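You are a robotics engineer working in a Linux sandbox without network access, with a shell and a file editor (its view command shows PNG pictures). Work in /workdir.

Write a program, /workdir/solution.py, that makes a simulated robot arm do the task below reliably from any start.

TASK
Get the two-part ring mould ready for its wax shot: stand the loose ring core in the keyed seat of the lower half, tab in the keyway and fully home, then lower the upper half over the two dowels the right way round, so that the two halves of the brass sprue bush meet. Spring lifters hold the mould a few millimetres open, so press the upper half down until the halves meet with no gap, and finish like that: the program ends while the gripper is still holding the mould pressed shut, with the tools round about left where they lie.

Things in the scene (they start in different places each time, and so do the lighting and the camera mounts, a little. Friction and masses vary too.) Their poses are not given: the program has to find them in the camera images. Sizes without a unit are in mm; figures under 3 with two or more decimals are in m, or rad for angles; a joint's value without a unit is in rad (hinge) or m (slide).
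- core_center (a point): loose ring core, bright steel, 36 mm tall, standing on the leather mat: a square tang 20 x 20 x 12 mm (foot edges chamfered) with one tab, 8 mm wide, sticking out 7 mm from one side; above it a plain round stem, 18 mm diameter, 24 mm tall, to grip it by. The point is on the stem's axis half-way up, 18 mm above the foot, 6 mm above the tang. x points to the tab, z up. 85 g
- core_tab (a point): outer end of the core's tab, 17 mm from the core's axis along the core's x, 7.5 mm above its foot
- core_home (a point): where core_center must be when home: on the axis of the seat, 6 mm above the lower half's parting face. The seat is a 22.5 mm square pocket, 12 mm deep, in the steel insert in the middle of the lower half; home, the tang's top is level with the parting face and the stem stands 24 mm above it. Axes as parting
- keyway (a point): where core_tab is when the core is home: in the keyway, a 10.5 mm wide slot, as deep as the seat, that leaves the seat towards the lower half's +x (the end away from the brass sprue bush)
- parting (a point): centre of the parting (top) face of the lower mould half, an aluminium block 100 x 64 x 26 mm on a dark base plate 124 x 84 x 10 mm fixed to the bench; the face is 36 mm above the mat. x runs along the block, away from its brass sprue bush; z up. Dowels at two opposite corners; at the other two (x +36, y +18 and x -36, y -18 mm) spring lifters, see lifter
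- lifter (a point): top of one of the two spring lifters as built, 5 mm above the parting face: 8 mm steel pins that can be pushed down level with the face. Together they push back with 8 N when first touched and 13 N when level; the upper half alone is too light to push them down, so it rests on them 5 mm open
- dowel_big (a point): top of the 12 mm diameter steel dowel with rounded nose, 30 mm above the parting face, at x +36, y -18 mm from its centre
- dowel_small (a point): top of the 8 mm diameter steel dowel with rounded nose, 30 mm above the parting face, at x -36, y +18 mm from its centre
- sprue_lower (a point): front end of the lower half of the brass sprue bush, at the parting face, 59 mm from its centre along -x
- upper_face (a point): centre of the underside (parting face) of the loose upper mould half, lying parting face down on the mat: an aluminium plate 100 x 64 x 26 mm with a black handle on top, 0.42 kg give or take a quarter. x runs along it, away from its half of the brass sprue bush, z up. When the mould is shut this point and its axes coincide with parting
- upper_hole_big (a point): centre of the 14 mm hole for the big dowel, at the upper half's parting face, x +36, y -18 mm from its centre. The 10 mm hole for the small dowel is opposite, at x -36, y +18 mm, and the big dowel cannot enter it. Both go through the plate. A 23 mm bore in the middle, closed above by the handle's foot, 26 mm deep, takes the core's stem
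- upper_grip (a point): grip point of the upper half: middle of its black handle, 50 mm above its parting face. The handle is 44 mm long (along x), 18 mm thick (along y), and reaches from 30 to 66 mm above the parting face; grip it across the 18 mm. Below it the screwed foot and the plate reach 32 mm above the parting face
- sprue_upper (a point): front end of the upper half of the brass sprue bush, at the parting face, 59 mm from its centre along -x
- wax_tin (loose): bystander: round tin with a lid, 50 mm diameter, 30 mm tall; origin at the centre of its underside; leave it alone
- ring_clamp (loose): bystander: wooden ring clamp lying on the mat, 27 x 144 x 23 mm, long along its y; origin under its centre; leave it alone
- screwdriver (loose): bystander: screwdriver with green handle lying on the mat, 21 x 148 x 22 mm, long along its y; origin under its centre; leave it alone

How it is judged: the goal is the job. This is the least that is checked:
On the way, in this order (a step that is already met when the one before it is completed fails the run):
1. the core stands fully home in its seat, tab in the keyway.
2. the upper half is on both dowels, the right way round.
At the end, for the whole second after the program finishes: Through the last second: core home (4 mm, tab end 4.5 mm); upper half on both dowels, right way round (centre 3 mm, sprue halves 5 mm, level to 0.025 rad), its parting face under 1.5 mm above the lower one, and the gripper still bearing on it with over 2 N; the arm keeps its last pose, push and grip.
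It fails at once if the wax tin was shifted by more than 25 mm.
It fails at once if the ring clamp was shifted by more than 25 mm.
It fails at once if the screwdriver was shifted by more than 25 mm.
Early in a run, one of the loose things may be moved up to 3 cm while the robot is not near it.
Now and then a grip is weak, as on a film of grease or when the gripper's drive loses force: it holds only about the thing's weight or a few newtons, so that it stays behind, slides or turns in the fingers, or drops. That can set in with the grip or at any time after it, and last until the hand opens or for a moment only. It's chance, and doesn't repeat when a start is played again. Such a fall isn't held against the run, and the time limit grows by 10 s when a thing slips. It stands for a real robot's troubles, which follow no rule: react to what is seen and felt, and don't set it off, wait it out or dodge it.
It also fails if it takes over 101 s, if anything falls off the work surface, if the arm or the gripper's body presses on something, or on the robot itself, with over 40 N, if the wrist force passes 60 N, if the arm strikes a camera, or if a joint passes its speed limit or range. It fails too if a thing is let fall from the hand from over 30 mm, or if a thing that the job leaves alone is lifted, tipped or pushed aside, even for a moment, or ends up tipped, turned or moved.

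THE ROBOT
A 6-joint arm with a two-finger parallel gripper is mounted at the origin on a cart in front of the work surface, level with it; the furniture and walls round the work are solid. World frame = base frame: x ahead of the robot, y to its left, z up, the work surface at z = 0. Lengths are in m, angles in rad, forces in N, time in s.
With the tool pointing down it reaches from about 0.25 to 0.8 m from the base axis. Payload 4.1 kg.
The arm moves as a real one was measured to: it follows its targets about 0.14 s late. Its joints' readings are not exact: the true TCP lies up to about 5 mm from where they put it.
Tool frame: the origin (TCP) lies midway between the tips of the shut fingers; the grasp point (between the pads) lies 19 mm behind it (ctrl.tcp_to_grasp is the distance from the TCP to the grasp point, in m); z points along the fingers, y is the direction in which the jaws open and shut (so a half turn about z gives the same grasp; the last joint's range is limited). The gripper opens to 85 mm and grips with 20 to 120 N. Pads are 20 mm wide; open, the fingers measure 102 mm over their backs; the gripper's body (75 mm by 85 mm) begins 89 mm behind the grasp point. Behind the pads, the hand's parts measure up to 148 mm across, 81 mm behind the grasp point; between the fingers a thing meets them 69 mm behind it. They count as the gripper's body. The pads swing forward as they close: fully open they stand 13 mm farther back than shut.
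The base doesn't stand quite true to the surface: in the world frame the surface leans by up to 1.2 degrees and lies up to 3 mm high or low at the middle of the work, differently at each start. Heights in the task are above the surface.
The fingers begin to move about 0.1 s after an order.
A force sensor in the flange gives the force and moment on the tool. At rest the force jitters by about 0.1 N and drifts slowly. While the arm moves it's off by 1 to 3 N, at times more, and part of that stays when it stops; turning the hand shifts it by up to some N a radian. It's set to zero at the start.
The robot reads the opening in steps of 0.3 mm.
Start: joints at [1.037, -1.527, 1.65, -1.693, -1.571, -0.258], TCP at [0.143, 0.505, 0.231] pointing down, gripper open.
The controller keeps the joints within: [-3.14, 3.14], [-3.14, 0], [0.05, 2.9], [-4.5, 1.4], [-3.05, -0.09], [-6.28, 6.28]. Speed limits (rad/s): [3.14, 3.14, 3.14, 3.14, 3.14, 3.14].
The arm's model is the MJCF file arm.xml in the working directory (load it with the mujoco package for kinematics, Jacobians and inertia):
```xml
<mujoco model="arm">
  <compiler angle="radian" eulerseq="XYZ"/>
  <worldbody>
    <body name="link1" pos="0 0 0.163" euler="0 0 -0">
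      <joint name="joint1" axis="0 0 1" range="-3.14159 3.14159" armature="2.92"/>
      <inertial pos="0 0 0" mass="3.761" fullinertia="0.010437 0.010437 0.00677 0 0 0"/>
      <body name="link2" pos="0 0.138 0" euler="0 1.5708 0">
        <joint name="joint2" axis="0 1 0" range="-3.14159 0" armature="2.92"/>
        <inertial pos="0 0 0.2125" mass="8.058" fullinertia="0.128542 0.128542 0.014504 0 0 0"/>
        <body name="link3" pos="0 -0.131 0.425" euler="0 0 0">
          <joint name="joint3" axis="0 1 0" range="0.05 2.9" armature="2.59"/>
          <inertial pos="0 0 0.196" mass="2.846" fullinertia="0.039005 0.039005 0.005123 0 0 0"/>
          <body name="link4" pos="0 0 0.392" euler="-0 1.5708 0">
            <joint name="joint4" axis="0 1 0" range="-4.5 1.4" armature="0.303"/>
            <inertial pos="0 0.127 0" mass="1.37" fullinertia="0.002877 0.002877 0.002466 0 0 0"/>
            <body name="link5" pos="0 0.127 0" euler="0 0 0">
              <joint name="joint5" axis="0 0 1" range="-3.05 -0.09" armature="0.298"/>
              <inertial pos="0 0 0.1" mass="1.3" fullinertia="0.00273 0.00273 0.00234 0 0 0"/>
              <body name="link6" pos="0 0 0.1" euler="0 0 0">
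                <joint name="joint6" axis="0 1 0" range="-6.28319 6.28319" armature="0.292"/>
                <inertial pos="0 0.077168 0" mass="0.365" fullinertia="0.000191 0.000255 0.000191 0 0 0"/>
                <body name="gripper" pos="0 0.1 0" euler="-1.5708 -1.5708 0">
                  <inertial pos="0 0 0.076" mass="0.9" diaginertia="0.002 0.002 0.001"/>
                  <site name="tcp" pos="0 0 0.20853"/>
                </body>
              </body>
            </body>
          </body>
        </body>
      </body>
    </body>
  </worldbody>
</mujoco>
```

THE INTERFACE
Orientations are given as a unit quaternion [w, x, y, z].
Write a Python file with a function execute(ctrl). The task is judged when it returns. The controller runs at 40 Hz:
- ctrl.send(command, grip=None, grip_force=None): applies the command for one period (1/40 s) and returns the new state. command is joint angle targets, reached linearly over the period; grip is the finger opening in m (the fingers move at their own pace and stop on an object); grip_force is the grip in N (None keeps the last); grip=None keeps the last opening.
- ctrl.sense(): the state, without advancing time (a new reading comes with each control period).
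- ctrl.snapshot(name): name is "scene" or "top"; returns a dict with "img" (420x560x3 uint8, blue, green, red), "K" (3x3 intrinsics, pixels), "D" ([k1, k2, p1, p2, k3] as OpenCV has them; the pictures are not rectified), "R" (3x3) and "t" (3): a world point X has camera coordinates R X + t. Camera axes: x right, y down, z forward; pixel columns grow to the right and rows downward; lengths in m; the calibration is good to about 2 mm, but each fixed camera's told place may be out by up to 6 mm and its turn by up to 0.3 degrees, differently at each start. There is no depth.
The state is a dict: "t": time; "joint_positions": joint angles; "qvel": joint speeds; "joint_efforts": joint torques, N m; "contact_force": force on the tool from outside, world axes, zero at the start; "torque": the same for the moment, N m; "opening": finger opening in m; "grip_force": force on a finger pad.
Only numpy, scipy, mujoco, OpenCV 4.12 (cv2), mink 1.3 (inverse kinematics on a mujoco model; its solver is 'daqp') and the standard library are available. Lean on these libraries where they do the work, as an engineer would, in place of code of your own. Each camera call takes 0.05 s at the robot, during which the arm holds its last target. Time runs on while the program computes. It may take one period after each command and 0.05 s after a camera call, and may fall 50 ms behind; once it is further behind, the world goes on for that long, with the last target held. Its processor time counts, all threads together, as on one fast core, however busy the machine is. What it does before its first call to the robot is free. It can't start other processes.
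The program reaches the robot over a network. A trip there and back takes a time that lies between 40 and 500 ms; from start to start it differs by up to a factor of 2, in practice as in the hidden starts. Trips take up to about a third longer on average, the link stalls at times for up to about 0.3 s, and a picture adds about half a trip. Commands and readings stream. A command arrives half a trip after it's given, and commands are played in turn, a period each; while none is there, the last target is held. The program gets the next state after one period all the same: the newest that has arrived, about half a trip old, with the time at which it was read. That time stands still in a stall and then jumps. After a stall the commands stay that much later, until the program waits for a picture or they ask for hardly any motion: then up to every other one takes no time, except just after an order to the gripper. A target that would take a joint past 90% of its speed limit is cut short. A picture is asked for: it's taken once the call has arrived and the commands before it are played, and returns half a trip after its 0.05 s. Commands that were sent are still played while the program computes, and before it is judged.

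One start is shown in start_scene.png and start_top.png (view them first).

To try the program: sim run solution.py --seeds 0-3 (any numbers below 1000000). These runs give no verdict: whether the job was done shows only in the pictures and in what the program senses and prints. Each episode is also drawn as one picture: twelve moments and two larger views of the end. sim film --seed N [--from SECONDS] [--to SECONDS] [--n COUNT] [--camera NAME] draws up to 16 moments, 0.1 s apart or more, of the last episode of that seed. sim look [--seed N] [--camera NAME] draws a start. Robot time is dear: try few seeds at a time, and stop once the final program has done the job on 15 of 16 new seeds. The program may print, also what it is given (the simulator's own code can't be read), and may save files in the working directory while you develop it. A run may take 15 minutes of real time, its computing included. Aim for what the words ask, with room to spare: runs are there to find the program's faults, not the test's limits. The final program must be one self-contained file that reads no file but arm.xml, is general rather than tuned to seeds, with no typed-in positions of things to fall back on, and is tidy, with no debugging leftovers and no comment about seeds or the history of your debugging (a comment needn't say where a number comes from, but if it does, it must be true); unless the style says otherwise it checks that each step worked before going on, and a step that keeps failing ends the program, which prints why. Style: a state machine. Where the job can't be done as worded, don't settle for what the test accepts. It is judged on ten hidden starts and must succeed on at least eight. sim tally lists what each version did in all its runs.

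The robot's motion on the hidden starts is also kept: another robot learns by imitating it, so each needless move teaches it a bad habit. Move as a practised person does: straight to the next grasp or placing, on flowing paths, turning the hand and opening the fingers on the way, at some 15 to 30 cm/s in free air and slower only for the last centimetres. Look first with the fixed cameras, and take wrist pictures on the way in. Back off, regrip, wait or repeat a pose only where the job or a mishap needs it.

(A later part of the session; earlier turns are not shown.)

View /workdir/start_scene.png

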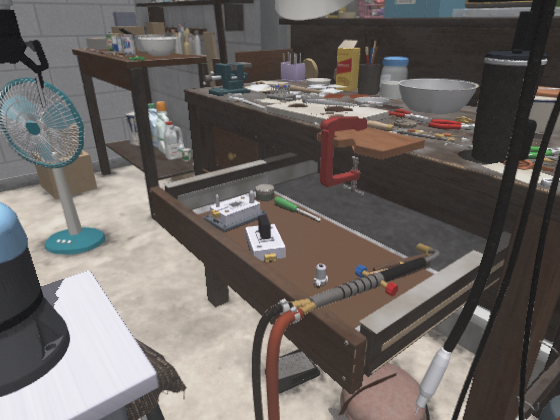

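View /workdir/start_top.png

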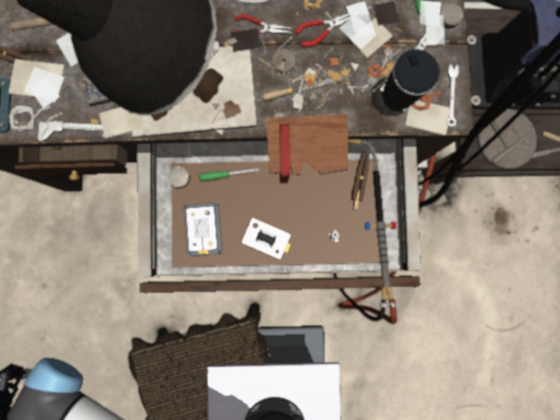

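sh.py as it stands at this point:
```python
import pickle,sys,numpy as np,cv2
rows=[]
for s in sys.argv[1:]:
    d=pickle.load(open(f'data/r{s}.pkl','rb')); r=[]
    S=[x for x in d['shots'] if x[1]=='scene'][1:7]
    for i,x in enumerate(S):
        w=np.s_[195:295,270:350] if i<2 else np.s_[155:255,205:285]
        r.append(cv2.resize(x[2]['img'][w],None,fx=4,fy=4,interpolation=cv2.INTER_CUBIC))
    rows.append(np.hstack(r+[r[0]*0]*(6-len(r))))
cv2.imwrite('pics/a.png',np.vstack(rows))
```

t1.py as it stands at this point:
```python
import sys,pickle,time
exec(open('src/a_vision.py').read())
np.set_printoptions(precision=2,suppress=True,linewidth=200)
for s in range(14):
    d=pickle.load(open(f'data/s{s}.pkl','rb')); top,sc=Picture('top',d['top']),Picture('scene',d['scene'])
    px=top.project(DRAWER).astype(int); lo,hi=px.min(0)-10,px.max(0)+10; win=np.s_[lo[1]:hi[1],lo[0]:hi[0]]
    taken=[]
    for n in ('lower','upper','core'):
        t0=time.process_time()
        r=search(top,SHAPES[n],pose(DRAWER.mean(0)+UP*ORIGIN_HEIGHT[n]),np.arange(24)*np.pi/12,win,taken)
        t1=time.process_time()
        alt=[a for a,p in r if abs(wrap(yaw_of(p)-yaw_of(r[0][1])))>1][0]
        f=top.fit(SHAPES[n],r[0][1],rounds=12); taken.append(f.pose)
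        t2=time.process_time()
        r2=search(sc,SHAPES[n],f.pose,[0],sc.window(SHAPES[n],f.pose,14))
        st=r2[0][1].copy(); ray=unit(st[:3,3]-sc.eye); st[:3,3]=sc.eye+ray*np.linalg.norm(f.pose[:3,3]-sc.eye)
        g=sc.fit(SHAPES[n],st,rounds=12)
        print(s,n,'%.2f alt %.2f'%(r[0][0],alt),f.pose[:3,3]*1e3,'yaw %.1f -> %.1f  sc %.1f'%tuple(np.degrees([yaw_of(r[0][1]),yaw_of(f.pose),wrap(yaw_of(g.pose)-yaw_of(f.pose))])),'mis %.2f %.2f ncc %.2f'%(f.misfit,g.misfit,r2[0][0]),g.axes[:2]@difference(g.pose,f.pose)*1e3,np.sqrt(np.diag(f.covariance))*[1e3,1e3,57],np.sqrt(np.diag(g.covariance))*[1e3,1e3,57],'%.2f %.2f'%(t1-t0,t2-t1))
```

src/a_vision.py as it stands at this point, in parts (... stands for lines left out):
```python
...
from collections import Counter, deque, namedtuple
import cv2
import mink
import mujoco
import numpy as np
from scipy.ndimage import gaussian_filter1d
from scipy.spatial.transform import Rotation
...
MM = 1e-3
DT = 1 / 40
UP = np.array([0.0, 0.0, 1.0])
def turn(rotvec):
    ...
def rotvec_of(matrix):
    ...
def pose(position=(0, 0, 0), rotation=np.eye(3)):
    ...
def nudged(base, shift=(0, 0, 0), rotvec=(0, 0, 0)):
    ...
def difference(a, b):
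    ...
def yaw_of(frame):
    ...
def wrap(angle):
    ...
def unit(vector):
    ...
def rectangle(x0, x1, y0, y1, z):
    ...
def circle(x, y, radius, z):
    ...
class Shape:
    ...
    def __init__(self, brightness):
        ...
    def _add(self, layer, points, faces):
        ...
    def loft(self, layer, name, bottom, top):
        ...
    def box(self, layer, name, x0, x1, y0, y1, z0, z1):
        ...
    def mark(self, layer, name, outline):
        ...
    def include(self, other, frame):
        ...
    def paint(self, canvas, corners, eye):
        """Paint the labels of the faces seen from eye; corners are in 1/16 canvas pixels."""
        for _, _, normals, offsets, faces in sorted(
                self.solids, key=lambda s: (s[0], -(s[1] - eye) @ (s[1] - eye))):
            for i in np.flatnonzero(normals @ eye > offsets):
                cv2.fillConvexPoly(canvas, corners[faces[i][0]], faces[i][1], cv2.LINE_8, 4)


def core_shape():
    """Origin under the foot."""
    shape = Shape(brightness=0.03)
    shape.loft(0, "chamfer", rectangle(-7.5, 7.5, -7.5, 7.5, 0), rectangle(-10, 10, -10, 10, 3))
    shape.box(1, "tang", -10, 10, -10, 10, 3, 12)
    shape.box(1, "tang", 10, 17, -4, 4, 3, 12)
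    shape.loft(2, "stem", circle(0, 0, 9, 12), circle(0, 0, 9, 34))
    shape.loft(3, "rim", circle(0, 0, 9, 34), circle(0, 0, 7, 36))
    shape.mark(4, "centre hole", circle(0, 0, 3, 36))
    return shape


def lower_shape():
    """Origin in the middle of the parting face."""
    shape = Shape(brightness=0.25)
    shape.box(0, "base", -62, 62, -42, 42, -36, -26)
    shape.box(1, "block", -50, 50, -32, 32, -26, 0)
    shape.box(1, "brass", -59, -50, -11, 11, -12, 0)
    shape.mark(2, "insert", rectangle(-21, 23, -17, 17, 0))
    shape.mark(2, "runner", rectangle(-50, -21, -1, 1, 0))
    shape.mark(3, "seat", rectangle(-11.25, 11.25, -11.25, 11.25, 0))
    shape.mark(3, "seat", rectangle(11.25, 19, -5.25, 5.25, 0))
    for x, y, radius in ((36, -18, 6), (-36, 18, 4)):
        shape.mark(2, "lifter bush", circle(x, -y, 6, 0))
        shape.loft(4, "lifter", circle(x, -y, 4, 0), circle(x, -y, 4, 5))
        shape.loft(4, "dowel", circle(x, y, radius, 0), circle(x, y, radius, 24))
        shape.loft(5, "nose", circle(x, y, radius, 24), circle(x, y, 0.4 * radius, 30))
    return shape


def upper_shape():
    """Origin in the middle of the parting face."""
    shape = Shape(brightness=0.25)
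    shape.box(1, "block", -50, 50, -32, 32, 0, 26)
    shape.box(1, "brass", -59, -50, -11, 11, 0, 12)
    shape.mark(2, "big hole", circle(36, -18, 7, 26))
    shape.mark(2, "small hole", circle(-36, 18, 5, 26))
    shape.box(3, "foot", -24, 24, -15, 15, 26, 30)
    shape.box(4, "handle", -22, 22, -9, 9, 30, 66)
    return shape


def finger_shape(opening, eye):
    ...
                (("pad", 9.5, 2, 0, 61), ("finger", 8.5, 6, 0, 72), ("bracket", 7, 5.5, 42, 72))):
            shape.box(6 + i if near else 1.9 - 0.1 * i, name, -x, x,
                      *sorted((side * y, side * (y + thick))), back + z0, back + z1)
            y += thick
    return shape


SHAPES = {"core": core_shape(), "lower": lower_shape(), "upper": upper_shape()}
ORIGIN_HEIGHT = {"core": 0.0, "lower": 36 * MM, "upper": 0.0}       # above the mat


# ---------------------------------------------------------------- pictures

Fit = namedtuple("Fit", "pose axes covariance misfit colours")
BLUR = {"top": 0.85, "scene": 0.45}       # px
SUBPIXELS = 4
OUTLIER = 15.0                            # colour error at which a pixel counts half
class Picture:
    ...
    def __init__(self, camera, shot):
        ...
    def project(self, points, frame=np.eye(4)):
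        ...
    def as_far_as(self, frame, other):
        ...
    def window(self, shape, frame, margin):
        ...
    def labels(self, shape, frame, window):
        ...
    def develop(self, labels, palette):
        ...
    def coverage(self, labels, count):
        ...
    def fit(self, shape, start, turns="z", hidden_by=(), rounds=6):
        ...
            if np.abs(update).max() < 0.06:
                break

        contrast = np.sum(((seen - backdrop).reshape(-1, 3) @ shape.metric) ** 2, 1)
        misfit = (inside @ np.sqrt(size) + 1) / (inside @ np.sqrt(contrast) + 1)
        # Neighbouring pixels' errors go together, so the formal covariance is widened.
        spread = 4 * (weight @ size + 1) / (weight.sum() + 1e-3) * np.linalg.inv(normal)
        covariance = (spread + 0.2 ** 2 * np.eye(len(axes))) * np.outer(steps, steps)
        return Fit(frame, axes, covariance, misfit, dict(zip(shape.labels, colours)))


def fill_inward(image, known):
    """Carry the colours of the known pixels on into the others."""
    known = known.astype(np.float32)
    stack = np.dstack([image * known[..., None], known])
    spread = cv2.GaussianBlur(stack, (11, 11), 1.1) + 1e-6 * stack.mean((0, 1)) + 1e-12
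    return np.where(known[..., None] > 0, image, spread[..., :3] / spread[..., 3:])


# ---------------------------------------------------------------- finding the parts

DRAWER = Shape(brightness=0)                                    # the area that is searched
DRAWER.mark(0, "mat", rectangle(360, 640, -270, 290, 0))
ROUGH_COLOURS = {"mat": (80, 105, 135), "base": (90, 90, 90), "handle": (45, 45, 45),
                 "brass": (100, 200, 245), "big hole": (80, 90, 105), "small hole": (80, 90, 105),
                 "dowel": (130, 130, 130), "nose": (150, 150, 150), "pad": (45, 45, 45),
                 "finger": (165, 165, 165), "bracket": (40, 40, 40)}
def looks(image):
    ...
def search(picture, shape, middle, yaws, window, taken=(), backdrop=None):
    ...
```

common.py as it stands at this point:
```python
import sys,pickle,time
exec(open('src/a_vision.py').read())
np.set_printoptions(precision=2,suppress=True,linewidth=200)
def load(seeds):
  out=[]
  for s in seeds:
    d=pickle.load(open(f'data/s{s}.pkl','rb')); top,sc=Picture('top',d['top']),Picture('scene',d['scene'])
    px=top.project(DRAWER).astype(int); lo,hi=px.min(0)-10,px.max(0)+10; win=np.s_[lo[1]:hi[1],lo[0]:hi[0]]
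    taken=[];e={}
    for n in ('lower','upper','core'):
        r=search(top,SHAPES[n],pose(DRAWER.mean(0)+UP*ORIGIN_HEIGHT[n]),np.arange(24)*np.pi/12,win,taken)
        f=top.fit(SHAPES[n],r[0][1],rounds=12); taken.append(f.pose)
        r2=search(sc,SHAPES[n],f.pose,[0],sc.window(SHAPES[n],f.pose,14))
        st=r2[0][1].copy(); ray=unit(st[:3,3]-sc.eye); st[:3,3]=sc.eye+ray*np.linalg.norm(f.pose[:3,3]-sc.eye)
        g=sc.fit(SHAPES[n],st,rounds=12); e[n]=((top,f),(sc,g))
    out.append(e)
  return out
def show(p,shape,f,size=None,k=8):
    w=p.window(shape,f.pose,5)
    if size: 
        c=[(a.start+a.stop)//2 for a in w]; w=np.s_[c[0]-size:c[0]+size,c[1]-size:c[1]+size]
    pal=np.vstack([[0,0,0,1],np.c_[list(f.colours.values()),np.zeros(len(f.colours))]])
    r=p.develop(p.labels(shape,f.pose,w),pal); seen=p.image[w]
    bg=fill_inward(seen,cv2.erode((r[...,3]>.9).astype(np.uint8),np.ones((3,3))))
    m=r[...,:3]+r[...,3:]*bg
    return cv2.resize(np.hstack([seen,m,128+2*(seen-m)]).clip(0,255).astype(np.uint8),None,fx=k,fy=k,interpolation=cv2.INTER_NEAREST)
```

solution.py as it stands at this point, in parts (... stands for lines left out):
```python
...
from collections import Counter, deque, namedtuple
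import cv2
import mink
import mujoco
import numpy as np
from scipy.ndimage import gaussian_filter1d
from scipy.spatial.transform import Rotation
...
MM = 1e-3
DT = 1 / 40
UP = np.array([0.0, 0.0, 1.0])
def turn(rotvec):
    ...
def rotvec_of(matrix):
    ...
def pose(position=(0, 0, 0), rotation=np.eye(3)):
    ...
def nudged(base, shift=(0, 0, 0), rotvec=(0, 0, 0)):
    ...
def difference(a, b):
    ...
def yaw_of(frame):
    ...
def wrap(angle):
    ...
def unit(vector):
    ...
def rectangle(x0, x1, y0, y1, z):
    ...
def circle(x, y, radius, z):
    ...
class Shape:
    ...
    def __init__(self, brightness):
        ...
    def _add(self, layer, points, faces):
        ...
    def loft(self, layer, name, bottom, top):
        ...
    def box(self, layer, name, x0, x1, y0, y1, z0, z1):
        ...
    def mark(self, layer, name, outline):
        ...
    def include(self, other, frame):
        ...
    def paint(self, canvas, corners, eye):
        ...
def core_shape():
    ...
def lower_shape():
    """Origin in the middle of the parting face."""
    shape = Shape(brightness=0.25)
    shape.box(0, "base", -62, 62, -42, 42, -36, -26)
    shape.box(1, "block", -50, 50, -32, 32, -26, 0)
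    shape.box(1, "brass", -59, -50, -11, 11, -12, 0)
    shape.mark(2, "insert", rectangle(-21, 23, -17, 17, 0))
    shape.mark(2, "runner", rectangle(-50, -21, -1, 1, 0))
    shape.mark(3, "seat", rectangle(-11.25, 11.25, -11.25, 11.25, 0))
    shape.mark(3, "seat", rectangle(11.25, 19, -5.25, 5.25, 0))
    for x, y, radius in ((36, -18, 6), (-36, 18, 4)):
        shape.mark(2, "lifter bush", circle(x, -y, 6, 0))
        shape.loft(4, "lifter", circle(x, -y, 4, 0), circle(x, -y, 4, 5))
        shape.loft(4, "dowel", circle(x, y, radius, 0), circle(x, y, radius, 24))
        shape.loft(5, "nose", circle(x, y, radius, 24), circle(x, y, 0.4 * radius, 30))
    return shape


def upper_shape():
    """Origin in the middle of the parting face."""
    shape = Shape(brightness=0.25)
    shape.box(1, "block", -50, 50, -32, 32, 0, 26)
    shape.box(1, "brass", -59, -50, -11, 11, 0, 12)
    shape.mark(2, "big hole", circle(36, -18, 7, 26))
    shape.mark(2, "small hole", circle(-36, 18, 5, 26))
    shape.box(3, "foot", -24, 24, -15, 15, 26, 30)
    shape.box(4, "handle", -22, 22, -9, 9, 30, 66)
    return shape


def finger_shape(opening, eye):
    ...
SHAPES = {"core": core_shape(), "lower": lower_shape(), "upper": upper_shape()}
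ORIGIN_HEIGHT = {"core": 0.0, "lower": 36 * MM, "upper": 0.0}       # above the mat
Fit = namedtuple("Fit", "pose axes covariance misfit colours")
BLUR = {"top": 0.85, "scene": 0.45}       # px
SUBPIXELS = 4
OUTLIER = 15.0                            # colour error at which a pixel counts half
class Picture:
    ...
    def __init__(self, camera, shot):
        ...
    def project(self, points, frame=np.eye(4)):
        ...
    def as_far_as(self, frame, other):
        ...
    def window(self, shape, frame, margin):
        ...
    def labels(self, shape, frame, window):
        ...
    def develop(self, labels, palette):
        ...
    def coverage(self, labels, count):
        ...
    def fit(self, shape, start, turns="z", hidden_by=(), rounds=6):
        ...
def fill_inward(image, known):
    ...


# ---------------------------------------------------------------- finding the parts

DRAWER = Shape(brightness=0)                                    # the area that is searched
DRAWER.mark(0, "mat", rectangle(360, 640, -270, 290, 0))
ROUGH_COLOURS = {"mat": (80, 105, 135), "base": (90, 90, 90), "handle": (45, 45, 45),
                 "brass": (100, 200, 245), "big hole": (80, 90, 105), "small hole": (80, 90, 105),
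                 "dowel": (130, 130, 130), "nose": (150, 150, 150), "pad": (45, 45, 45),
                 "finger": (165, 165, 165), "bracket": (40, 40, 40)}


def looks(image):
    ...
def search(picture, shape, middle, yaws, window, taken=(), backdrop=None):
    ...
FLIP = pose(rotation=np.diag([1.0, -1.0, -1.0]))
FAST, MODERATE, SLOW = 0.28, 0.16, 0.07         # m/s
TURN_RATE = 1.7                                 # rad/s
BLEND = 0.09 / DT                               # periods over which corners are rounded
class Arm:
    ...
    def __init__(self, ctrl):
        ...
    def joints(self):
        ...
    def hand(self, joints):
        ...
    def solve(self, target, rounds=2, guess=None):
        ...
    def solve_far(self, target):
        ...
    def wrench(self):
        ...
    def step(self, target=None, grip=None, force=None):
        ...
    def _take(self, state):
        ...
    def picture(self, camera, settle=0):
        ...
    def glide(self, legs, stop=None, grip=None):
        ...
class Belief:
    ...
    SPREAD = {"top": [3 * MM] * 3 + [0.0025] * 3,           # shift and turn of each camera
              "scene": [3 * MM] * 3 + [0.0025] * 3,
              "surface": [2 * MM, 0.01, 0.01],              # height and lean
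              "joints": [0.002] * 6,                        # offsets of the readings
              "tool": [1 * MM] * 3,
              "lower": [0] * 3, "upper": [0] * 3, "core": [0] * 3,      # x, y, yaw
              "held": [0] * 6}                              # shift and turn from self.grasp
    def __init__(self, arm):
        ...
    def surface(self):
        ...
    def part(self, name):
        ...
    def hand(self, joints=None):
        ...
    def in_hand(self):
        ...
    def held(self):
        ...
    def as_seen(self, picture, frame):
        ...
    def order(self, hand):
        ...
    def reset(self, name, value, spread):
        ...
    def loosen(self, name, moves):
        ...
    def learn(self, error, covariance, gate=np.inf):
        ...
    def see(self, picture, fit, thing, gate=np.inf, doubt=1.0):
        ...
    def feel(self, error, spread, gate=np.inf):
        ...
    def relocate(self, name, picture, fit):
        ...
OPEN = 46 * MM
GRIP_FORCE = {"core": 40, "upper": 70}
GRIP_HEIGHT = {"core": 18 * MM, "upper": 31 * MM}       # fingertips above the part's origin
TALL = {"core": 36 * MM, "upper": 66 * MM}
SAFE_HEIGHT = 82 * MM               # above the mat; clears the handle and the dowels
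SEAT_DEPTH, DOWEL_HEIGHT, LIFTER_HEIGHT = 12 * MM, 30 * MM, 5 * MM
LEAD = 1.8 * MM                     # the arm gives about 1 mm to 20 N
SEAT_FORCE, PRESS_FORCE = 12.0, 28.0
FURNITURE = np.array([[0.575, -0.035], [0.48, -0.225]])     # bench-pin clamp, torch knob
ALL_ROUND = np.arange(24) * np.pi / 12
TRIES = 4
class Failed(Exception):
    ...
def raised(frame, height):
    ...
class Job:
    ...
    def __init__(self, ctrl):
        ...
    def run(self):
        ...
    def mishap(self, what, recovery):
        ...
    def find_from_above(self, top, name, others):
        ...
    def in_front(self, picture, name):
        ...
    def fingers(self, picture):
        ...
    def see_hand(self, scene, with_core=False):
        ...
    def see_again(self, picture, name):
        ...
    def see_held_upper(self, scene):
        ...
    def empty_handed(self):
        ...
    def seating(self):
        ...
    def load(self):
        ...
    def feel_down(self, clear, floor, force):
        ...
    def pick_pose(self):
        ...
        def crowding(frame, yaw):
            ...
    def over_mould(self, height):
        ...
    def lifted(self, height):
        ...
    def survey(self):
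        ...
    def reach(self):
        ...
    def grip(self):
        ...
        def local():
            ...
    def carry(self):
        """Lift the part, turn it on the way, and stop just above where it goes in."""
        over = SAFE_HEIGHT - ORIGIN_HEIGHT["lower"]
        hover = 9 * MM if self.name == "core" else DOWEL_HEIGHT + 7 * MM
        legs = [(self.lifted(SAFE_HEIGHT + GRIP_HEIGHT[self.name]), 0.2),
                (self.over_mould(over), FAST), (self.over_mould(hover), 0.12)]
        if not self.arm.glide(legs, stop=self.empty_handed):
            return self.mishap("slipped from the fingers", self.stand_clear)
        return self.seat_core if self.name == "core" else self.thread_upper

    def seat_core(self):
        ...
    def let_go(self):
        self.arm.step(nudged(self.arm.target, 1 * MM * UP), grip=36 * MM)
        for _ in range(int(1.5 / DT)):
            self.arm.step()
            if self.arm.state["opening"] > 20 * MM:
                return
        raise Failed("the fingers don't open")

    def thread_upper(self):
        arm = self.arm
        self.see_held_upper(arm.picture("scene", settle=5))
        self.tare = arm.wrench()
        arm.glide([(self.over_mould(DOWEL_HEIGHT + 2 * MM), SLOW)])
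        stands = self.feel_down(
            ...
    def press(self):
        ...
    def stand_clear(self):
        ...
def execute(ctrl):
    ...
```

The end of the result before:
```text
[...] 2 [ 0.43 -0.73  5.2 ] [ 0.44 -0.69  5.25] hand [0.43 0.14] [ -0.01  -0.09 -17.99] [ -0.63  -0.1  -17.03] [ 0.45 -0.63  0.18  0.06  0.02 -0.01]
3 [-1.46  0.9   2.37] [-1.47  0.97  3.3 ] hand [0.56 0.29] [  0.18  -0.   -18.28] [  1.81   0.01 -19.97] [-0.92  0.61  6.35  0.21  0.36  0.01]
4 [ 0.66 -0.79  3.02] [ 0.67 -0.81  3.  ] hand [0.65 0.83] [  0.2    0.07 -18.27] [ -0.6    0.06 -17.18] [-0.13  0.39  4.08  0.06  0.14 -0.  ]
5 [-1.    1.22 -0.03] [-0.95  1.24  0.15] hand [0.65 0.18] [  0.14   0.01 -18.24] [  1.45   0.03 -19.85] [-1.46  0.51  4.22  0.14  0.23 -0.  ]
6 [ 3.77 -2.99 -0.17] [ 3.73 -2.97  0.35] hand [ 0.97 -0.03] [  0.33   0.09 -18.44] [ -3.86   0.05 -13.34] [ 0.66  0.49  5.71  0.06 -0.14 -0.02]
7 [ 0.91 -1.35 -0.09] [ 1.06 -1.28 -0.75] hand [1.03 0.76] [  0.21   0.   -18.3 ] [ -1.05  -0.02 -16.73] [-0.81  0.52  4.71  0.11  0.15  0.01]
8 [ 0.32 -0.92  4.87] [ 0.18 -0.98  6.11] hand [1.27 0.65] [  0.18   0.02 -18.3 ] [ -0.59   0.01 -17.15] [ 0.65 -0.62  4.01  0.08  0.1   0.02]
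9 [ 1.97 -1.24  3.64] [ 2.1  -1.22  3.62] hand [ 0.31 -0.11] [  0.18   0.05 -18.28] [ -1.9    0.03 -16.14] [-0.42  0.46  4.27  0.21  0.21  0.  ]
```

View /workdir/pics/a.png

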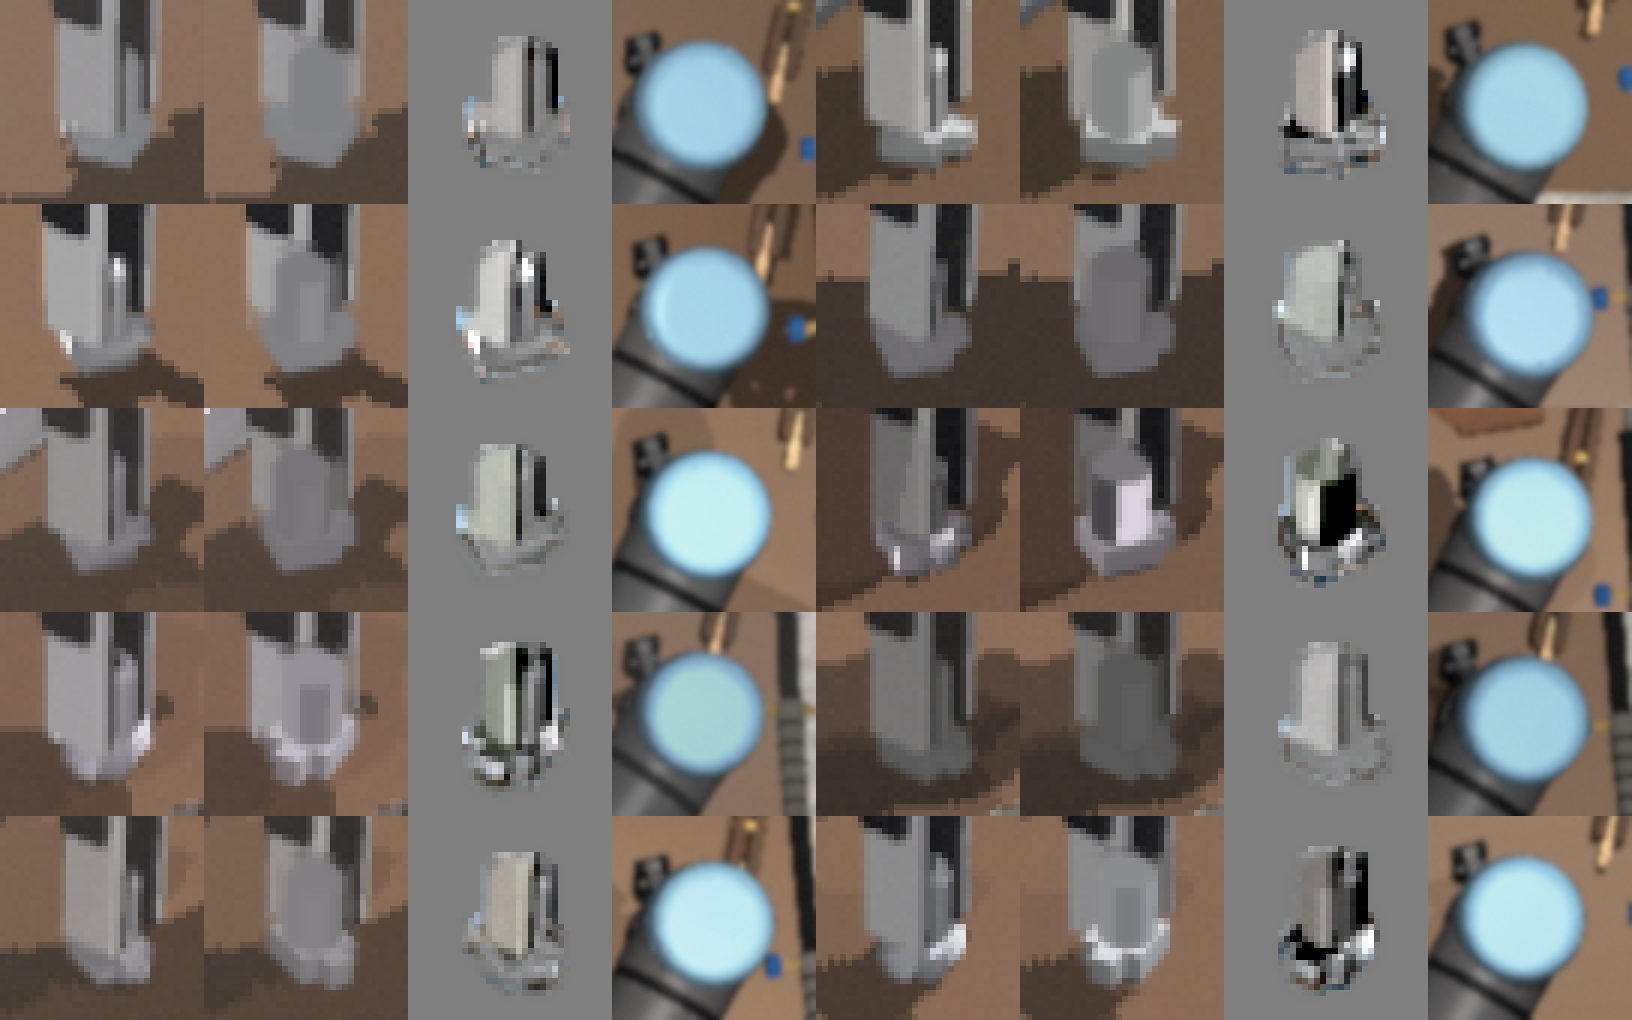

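```bash
cd /workdir; cat > t5.py <<'E'
exec(open('rp.py').read())
rows=[]
for s in (0,1,3,5,9):
    r=[]
    for a in (('reach','scene','core'),('grip','scene'),('seat_core','scene'),('reach','scene','upper'),('thread_upper','scene')):
        j,p=at(s,*a); h=j.belief.as_seen(p,j.belief.hand()); c=p.project(np.array([[0,0,.345]]),h)[0].round().astype(int)
        im=cv2.resize(p.image[c[1]-25:c[1]+25,c[0]-32:c[0]+32].astype(np.uint8),None,fx=6,fy=6,interpolation=cv2.INTER_CUBIC)
        for q in p.project(circle(0,0,38,360)*MM,h): cv2.circle(im,((q-c+[32.5,25.5])*6).astype(int),1,(0,0,255),-1)
        r.append(im)
    rows.append(np.hstack(r))
cv2.imwrite('pics/a.png',np.vstack(rows))
E
python t5.py
```

View /workdir/pics/a.png

```text
Traceback (most recent call last):
  File "/workdir/t5.py", line 7, in <module>
    im=cv2.resize(p.image[c[1]-25:c[1]+25,c[0]-32:c[0]+32].astype(np.uint8),None,fx=6,fy=6,interpolation=cv2.INTER_CUBIC)
cv2.error: OpenCV(4.12.0) /io/opencv/modules/imgproc/src/resize.cpp:4208: error: (-215:Assertion failed) !ssize.empty() in function 'resize'
```

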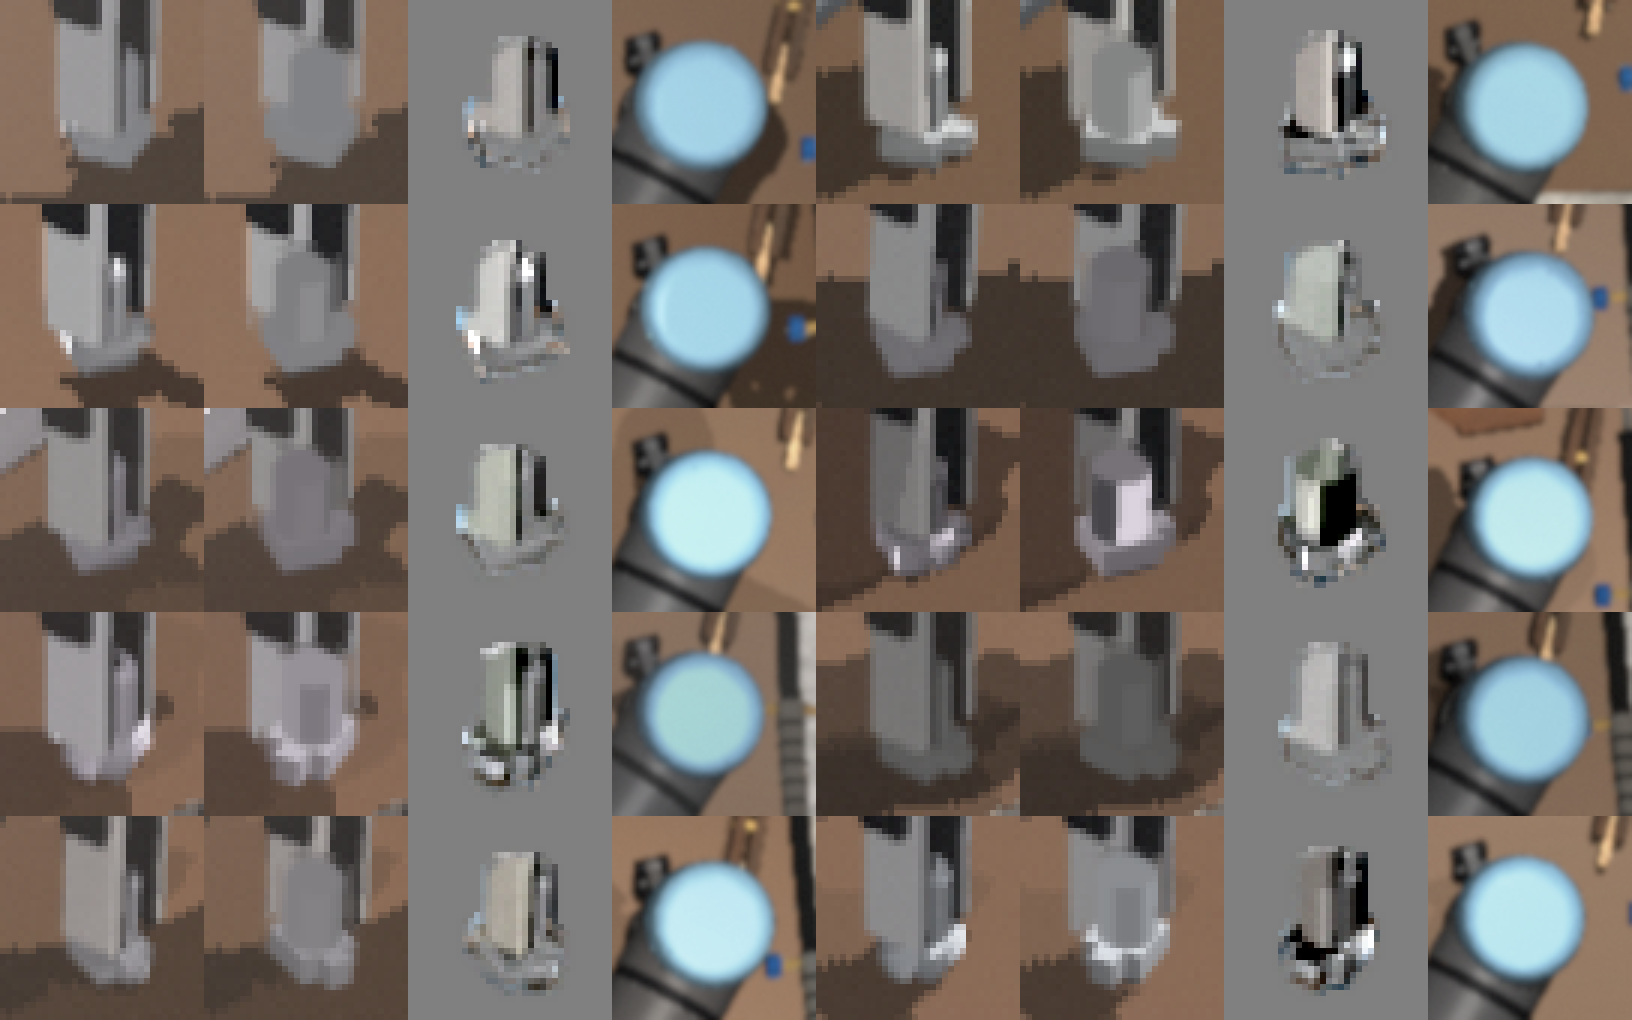

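```bash
cd /workdir; python - <<'E'
s=open('src/a_vision.py').read()
s=s.replace('''SHAPES = {''','''def cap_shape():
    """The blue cap of the wrist, which lies on the tool's axis CAP_HEIGHT above the TCP."""
    shape = Shape(brightness=0.05)
    shape.mark(0, "cap rim", circle(0, 0, 38, 0))
    shape.mark(1, "cap", circle(0, 0, 33, 6))
    return shape


CAP, CAP_HEIGHT = cap_shape(), 352 * MM
SHAPES = {''').replace('''"bracket": (40, 40, 40)}''','''"bracket": (40, 40, 40),
                 "cap": (235, 215, 170), "cap rim": (190, 165, 125)}''')
open('src/a_vision.py','w').write(s)
E
cat > t6.py <<'E'
exec(open('rp.py').read())
# gather every fit once, then re-run the filter with different priors
R={}
for s in (0,1,3,4,5,7,8,9):
    ev=[]
    j,top=at(s,'survey','top'); d=j.d; B=j.belief; shots=list(d['shots'])
    def picture(c,settle=0):
        x=shots.pop(0); assert x[1]==c; j.arm.state=x[3]; p=Picture(c,x[2])
        if x[0]=='grip' and c=='top': pend.append((p,x[3]))
        return p
    R[s]=(j,d)
def replay(s,cap,H=.352,v=0):
    j,top=at(s,'survey','top'); d=j.d; B=j.belief; shots=list(d['shots']); arm=j.arm; out={}
    def picture(c,settle=0):
        x=shots.pop(0); assert x[1]==c; arm.state=x[3]; p=Picture(c,x[2])
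        if x[0]=='grip' and c=='top':
            th=lambda:raised(B.hand(x[3]['joint_positions']),H); e=B.as_seen(p,th())
            f=p.fit(CAP,search(p,CAP,e,[0],p.window(CAP,e,14))[0][1],'',rounds=10); out['c']=(p,f,th)
            if cap: B.see(p,f,th,doubt=2)
        return p
    arm.picture=picture; arm.glide=lambda *a,**k:True
    def step(*a,**k):
        if shots[0][0]=='grip' and shots[0][1]=='scene': arm.state=shots[0][3]
    arm.step=step; j.survey(); j.reach(); j.grip(); ih=B.in_hand()[:3,3]*1e3; j.see_hand(picture('scene'),True)
    L=[l for l in d['log'] if l[0]=='seat_core']; k=[i for i,l in enumerate(L) if l[4][2]<-.010 and l[5][2]>5][0]
    i0=[i for i,l in enumerate(L) if l[1]>arm.state['t']][0]
    est=j.seating()+L[k][4]-L[i0][4]+[0,0,.012]
    J=np.zeros((3,len(B.x))); r=j.seating()
    for i in range(len(B.x)): B.x[i]+=1e-5; J[:,i]=(j.seating()-r)/1e-5; B.x[i]-=1e-5
    sd=np.sqrt(np.diag(J@B.P@J.T))*1e3
    p,f,th=out['c']; P0,x0=B.P.copy(),B.x.copy()
    e=B.as_seen(p,raised(B.hand(),H)); B.see(p,p.fit(CAP,e,'',rounds=1)._replace(pose=e,covariance=f.covariance),lambda:raised(B.hand(),H),doubt=2); sd2=np.sqrt(np.diag(J@B.P@J.T))*1e3
    B.P,B.x=P0,x0
    if v: print(s,'err',est*1e3,'sd',sd,'2nd cap',sd2,'cap res',f.axes@difference(f.pose,B.as_seen(p,th()))*1e3,round(f.misfit,2),ih)
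    return est*1e3
for cap,H in ((0,.352),(1,.352),(1,.342),(1,.362)):
    print(cap,H); E=np.array([replay(s,cap,H,H==.352) for s in R]); print(E[:,2],E[0])
base=dict(Belief.SPREAD)
for k,v in (('joints',[.001]*6),('joints',[.004]*6),('tool',[.003]*3),('top',[.003]*3+[.001]*3),('surface',[.002,.02,.02])):
    Belief.SPREAD={**base,k:v}; E=np.array([replay(s,1) for s in R]); print(k,v[-1],E[:,2],E[0])
E
export OMP_NUM_THREADS=1 OPENBLAS_NUM_THREADS=1; python t6.py
```

```text
0 0.352
0 err [ 0.3  -2.6  -1.99] sd [0.78 1.32 0.72] 2nd cap [0.77 0.99 0.71] cap res [-3.73  1.76] 0.05 [ -1.72  -0.02 -16.26]
1 err [ 0.08 -0.02 -0.55] sd [1.06 0.59 0.39] 2nd cap [0.88 0.53 0.39] cap res [-2.36  1.82] 0.05 [ -0.15  -0.   -18.02]
3 err [ 0.16 -0.01  0.2 ] sd [0.79 0.67 0.52] 2nd cap [0.67 0.61 0.52] cap res [-1.82  1.89] 0.08 [  1.82   0.02 -19.96]
4 err [ 0.22  0.03 -1.26] sd [0.65 1.09 0.71] 2nd cap [0.57 0.89 0.7 ] cap res [-2.98  2.86] 0.13 [ -0.58  -0.01 -17.23]
5 err [ 0.33 -0.02  0.3 ] sd [0.7  0.83 0.49] 2nd cap [0.6  0.74 0.49] cap res [-1.85  2.56] 0.13 [  1.41   0.02 -19.8 ]
7 err [ 0.19  0.02 -0.35] sd [0.91 0.92 0.47] 2nd cap [0.75 0.76 0.47] cap res [-1.4   3.81] 0.08 [ -1.06  -0.02 -16.76]
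8 err [ 0.13 -0.01  0.31] sd [1.23 1.14 0.78] 2nd cap [0.95 0.87 0.77] cap res [-0.44  2.58] 0.1 [ -0.56  -0.01 -17.21]
9 err [-0.11 -0.24 -1.05] sd [0.9  1.2  0.41] 2nd cap [0.73 1.   0.41] cap res [-2.79  0.78] 0.1 [ -1.85  -0.02 -16.29]
[-1.99 -0.55  0.2  -1.26  0.3  -0.35  0.31 -1.05] [ 0.3  -2.6  -1.99]
1 0.352
0 err [ 0.33 -0.72 -0.99] sd [0.76 1.2  0.71] 2nd cap [0.75 0.98 0.69] cap res [-0.36  0.18] 0.05 [ -2.18   0.03 -15.82]
1 err [ 0.55  0.38 -0.55] sd [0.9  0.55 0.39] 2nd cap [0.86 0.53 0.39] cap res [-0.26  0.2 ] 0.05 [ -0.32   0.02 -17.85]
3 err [0.24 0.32 0.19] sd [0.69 0.64 0.52] 2nd cap [0.66 0.6  0.52] cap res [-0.23  0.21] 0.08 [  1.81   0.03 -19.91]
4 err [ 0.54  1.09 -1.32] sd [0.61 1.05 0.71] 2nd cap [0.54 0.82 0.68] cap res [-0.38  0.38] 0.13 [ -0.79   0.02 -17.03]
5 err [0.29 0.31 0.25] sd [0.61 0.78 0.49] 2nd cap [0.59 0.74 0.49] cap res [-0.27  0.34] 0.13 [  1.44   0.02 -19.8 ]
7 err [-0.29  0.05 -0.4 ] sd [0.78 0.83 0.47] 2nd cap [0.74 0.76 0.47] cap res [-0.2   0.41] 0.08 [ -0.82  -0.05 -17.02]
8 err [-0.16 -0.04  0.17] sd [1.1  1.05 0.78] 2nd cap [0.91 0.85 0.74] cap res [-0.09  0.3 ] 0.1 [ -0.34  -0.03 -17.43]
9 err [ 0.94  1.01 -1.03] sd [0.75 1.01 0.42] 2nd cap [0.72 0.98 0.41] cap res [-0.3   0.17] 0.1 [ -2.35   0.01 -15.6 ]
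[-0.99 -0.55  0.19 -1.32  0.25 -0.4   0.17 -1.03] [ 0.33 -0.72 -0.99]
1 0.342
[-1.08 -0.57  0.19 -1.31  0.28 -0.4   0.26 -1.05] [ 0.33 -1.38 -1.08]
1 0.362
[-0.97 -0.54  0.19 -1.3   0.2  -0.4   0.22 -1.05] [ 0.43 -0.3  -0.97]
joints 0.001 [-0.99 -0.55  0.19 -1.32  0.25 -0.4   0.17 -1.03] [ 0.33 -0.72 -0.99]
joints 0.004 [-0.99 -0.55  0.19 -1.32  0.25 -0.4   0.17 -1.03] [ 0.33 -0.72 -0.99]
tool 0.003 [-0.99 -0.55  0.19 -1.32  0.25 -0.4   0.17 -1.03] [ 0.33 -0.72 -0.99]
top 0.001 [-0.99 -0.55  0.19 -1.32  0.25 -0.4   0.17 -1.03] [ 0.33 -0.72 -0.99]
surface 0.02 [-0.99 -0.55  0.19 -1.32  0.25 -0.4   0.17 -1.03] [ 0.33 -0.72 -0.99]
```

```bash
cd /workdir; cat > t7.py <<'E'
exec(open('common.py').read())
D=load(range(14)); n=sys.argv[1]
def mk(P):
    g=lambda k:P[k]; shape=Shape(.25)
    if n=='lower':
        shape.box(0, "base", -62, 62, -42, 42, -36, -26)
        shape.box(1, "block", -50, 50, -32, 32, -26, 0)
        shape.box(1, "brass", -59, -50, -g('bw'), g('bw'), -g('bh'), 0)
        shape.mark(2, "insert", rectangle(-g('i0'), g('i1'), -g('iw'), g('iw'), 0))
        shape.mark(2, "runner", rectangle(-50, -g('i0'), -1, 1, 0))
        shape.mark(3, "seat", rectangle(-11.25, 11.25, -11.25, 11.25, 0))
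        shape.mark(3, "seat", rectangle(11.25, g('k'), -5.25, 5.25, 0))
        for x, y, radius in ((36, -18, 6), (-36, 18, 4)):
            shape.mark(2, "lifter bush", circle(x, -y, g('lb'), 0))
            shape.loft(4, "lifter", circle(x, -y, 4, 0), circle(x, -y, 4, 5))
            shape.loft(4, "dowel", circle(x, y, radius, 0), circle(x, y, radius, g('n')))
            shape.loft(5, "nose", circle(x, y, radius, g('n')), circle(x, y, g('nr')/10 * radius, 30))
    else:
        shape.box(1, "block", -50, 50, -32, 32, 0, 26)
        shape.box(1, "brass", -59, -50, -g('bw'), g('bw'), 0, g('bh'))
        shape.mark(2, "big hole", circle(36, -18, 7, 26))
        shape.mark(2, "small hole", circle(-36, 18, 5, 26))
        shape.box(3, "foot", -g('fx'), g('fx'), -g('fy'), g('fy'), 26, g('fz'))
        shape.box(4, "handle", -22, 22, -9, 9, 30, 66-g('c'))
        c=g('c');shape.loft(5,"handle",rectangle(-22,22,-9,9,66-c),rectangle(c-22,22-c,c-9,9-c,66))
    return shape
P=dict(bw=11,bh=12,i0=21,i1=23,iw=17,k=19,lb=6,n=24,nr=4) if n=='lower' else dict(bw=11,bh=12,fx=24,fy=15,fz=30,c=1)
def ev(P):
    sh=mk(P); return np.mean([p.fit(sh,f.pose,rounds=2).misfit for e in D for p,f in e[n]])
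b=ev(P);print(b)
for d in (2,1,1):
    for k in P:
        for s in (d,-d):
            while (e:=ev({**P,k:P[k]+s}))<b-1e-4: b=e;P[k]+=s
print(b,P)
for sh in (SHAPES[n],mk(P)):
    T=np.array([difference(e[n][1][0].fit(sh,e[n][1][1].pose,'xyz',rounds=12).pose,e[n][0][1].pose)[3:] for e in D])*57.3; print(T.T,T.mean(0))
E
export OMP_NUM_THREADS=1 OPENBLAS_NUM_THREADS=1; python t7.py lower >a.txt & python t7.py upper; wait; cat a.txt
```

```text
Traceback (most recent call last):
  File "/workdir/t7.py", line 2, in <module>
    D=load(range(14)); n=sys.argv[1]
  File "<string>", line 8, in load
  File "<string>", line 213, in project
ValueError: matmul: Input operand 0 does not have enough dimensions (has 0, gufunc core with signature (n?,k),(k,m?)->(n?,m?) requires 1)
Traceback (most recent call last):
  File "/workdir/t7.py", line 2, in <module>
    D=load(range(14)); n=sys.argv[1]
  File "<string>", line 8, in load
  File "<string>", line 213, in project
ValueError: matmul: Input operand 0 does not have enough dimensions (has 0, gufunc core with signature (n?,k),(k,m?)->(n?,m?) requires 1)
```

```bash
cd /workdir; sed -i 's/project(DRAWER)/project(DRAWER.points)/; s/DRAWER.mean/DRAWER.points.mean/' common.py; export OMP_NUM_THREADS=1 OPENBLAS_NUM_THREADS=1; python t7.py lower >a.txt & python t7.py upper; wait; cat a.txt
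```

```text
0.1307150234061407
0.12447723956382539 {'bw': 11, 'bh': 13, 'fx': 21, 'fy': 15, 'fz': 30, 'c': 3}
[[ 1.36  0.32  1.21  1.12  0.11  0.95  1.08  0.69  0.1   1.19  0.2  -0.78 -0.6   0.89]
 [ 0.38  0.   -1.31 -1.89 -0.06 -0.84  0.66 -0.86 -0.09  0.    0.13 -0.24 -1.13 -0.22]
 [ 0.52 -1.1  -0.32 -1.04 -0.37 -0.17  0.19 -0.68 -0.26  0.9  -0.08 -0.98 -0.57 -0.17]] [ 0.56 -0.39 -0.29]
[[ 1.74  0.47  1.31  1.45  0.35  1.07  0.96  1.1   0.1   1.42  0.34 -0.64 -0.51  1.02]
 [-0.07 -0.19 -1.05 -1.83  0.31 -0.83  0.49 -1.12 -0.07  0.1   0.   -0.13 -1.32 -0.29]
 [ 0.46 -1.26 -0.21 -0.79  0.19 -0.18  0.1  -0.53 -0.12  1.18 -0.16 -0.47 -0.28 -0.15]] [ 0.73 -0.43 -0.16]
0.13626002139137633
0.13543933088258503 {'bw': 12, 'bh': 12, 'i0': 21, 'i1': 25, 'iw': 19, 'k': 19, 'lb': 6, 'n': 24, 'nr': 4}
[[ 1.58  0.53  1.19  0.17  0.83  1.05  1.58  1.38  0.46  0.28  1.1  -0.71 -0.5   0.57]
 [-0.64  0.52 -0.36 -0.92  0.42  0.12  0.24 -0.4   0.11  0.19  0.06 -0.22 -1.04  0.31]
 [ 0.39 -0.31  0.77  0.57  0.88  0.56 -0.03 -0.1   0.28 -0.2  -0.38 -0.21 -0.05 -0.25]] [ 0.68 -0.11  0.14]
[[ 1.35  0.37  1.31  0.08  0.54  1.03  1.62  1.26  0.56  0.11  1.   -0.66 -0.59  0.62]
 [-0.48  0.53 -0.54 -0.9   0.36  0.04  0.33 -0.52  0.24  0.13 -0.01 -0.2  -1.05  0.11]
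 [ 0.52 -0.3   0.68  0.58  0.46  0.45 -0.12 -0.4   0.33 -0.27 -0.42 -0.15 -0.03 -0.47]] [ 0.61 -0.14  0.06]
```

```bash
cd /workdir; python - <<'E'
s=open('src/a_vision.py').read()
s=s.replace('-59, -50, -11, 11, -12, 0','-59, -50, -11.5, 11.5, -12.5, 0').replace('-59, -50, -11, 11, 0, 12','-59, -50, -11.5, 11.5, 0, 12.5').replace('-21, 23, -17, 17','-21, 25, -19, 19').replace('"foot", -24, 24','"foot", -22, 22')
s=s.replace('''    shape.box(4, "handle", -22, 22, -9, 9, 30, 66)
''','''    shape.box(4, "handle", -22, 22, -9, 9, 30, 63.5)
    shape.loft(5, "handle", rectangle(-22, 22, -9, 9, 63.5), rectangle(-20, 20, -7, 7, 66))
''')
a=s.index('def core_shape'); b=s.index('def lower_shape')
s=s[:a]+'''def stem_shape(brightness, bottom):
    """The core's stem from this height up; origin under the core's foot."""
    shape = Shape(brightness)
    shape.loft(2, "stem", circle(0, 0, 9, bottom), circle(0, 0, 9, 34))
    shape.loft(3, "rim", circle(0, 0, 9, 34), circle(0, 0, 7, 36))
    shape.mark(4, "centre hole", circle(0, 0, 3, 36))
    return shape


def core_shape():
    shape = stem_shape(brightness=0.03, bottom=12)
    shape.loft(0, "chamfer", rectangle(-7.5, 7.5, -7.5, 7.5, 0), rectangle(-10, 10, -10, 10, 3))
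    shape.box(1, "tang", -10, 10, -10, 10, 3, 12)
    shape.box(1, "tang", 10, 17, -4, 4, 3, 12)
    return shape


'''+s[b:]
s=s.replace('352 * MM\n','343 * MM\nSTEM = stem_shape(brightness=0.6, bottom=14)\n')
s=s.replace('''        covariance = (spread + 0.2 ** 2 * np.eye(len(axes))) * np.outer(steps, steps)
''','''        least = np.array([0.2, 0.2] + [0.2 if a == "z" else 0.35 for a in turns])
        covariance = (spread + np.diag(least ** 2)) * np.outer(steps, steps)
''').replace('"cap": (235','"centre hole": (60, 60, 60), "cap": (235')
open('src/a_vision.py','w').write(s)
E
cat > t8.py <<'E'
exec(open('rp.py').read())
A=[];Y=[]
for s in (0,1,3,4,5,7,8,9):
    for a in (('reach','scene','upper'),('survey','scene')):
        j,p=at(s,*a); B=at(s,'reach','scene','upper')[0].belief; home=B.as_seen(p,raised(B.part('lower'),-.012))
        F=[p.fit(STEM,raised(home,h),'',rounds=8) for h in np.arange(0,13,3)*MM]
        f=min(F,key=lambda f:f.misfit)
        print(s,a[0],np.array([f.misfit for f in F]),f.axes@difference(f.pose,home)*1e3,'hole/top %.2f'%(f.colours['centre hole'].mean()/f.colours['rim','top'].mean()))
    L=np.array([l[5] for l in j.d['log'] if l[0]=='seat_core' and l[4][2]<0]); L-=L.mean(0); A.append(L)
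L=np.vstack(A); print(np.linalg.lstsq(L[:,[3]],L[:,1],rcond=None)[0]**-1,np.linalg.lstsq(L[:,[4,2]],-L[:,0],rcond=None)[0]**-1)
E
export OMP_NUM_THREADS=1 OPENBLAS_NUM_THREADS=1; python t8.py
```

```text
0 reach [0.31 0.29 0.29 0.68 0.65] [ 0.74 -0.93] hole/top 0.43
0 survey [0.75 0.82 1.   0.42 0.36] [ -2.07 -14.72] hole/top 1.00
1 reach [0.3  0.31 0.58 0.62 0.78] [1.08 0.17] hole/top 0.18
1 survey [0.68 0.79 0.71 0.66 0.58] [-0.23 -8.95] hole/top 1.04
3 reach [0.23 0.24 0.41 0.58 0.73] [0.15 0.1 ] hole/top 0.22
3 survey [0.86 0.91 0.74 0.68 0.65] [ 2.86 -7.47] hole/top 1.00
4 reach [0.32 0.28 0.32 0.71 0.74] [ 0.32 -0.58] hole/top 0.35
4 survey [1.06 1.   1.26 1.32 0.32] [ -4.13 -16.23] hole/top 0.98
5 reach [0.2  0.21 0.43 0.61 0.78] [0.64 0.06] hole/top 0.42
5 survey [1.02 1.2  1.22 1.06 1.1 ] [-0.84  1.29] hole/top 1.01
7 reach [0.28 0.29 0.31 0.61 0.66] [0.32 0.67] hole/top 0.57
7 survey [0.95 1.03 1.33 1.1  1.56] [-0.01  2.17] hole/top 1.04
8 reach [0.27 0.26 0.44 0.67 0.89] [ 0.68 -0.01] hole/top 0.30
8 survey [0.79 0.93 0.76 0.78 1.12] [ 2.24 -4.79] hole/top 1.03
9 reach [0.25 0.24 0.41 0.65 0.64] [ 1.06 -0.42] hole/top 0.23
9 survey [0.8  1.03 0.77 0.74 0.74] [ 0.84 -7.85] hole/top 1.01
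[0.3] [  0.29 -97.5 ]
```

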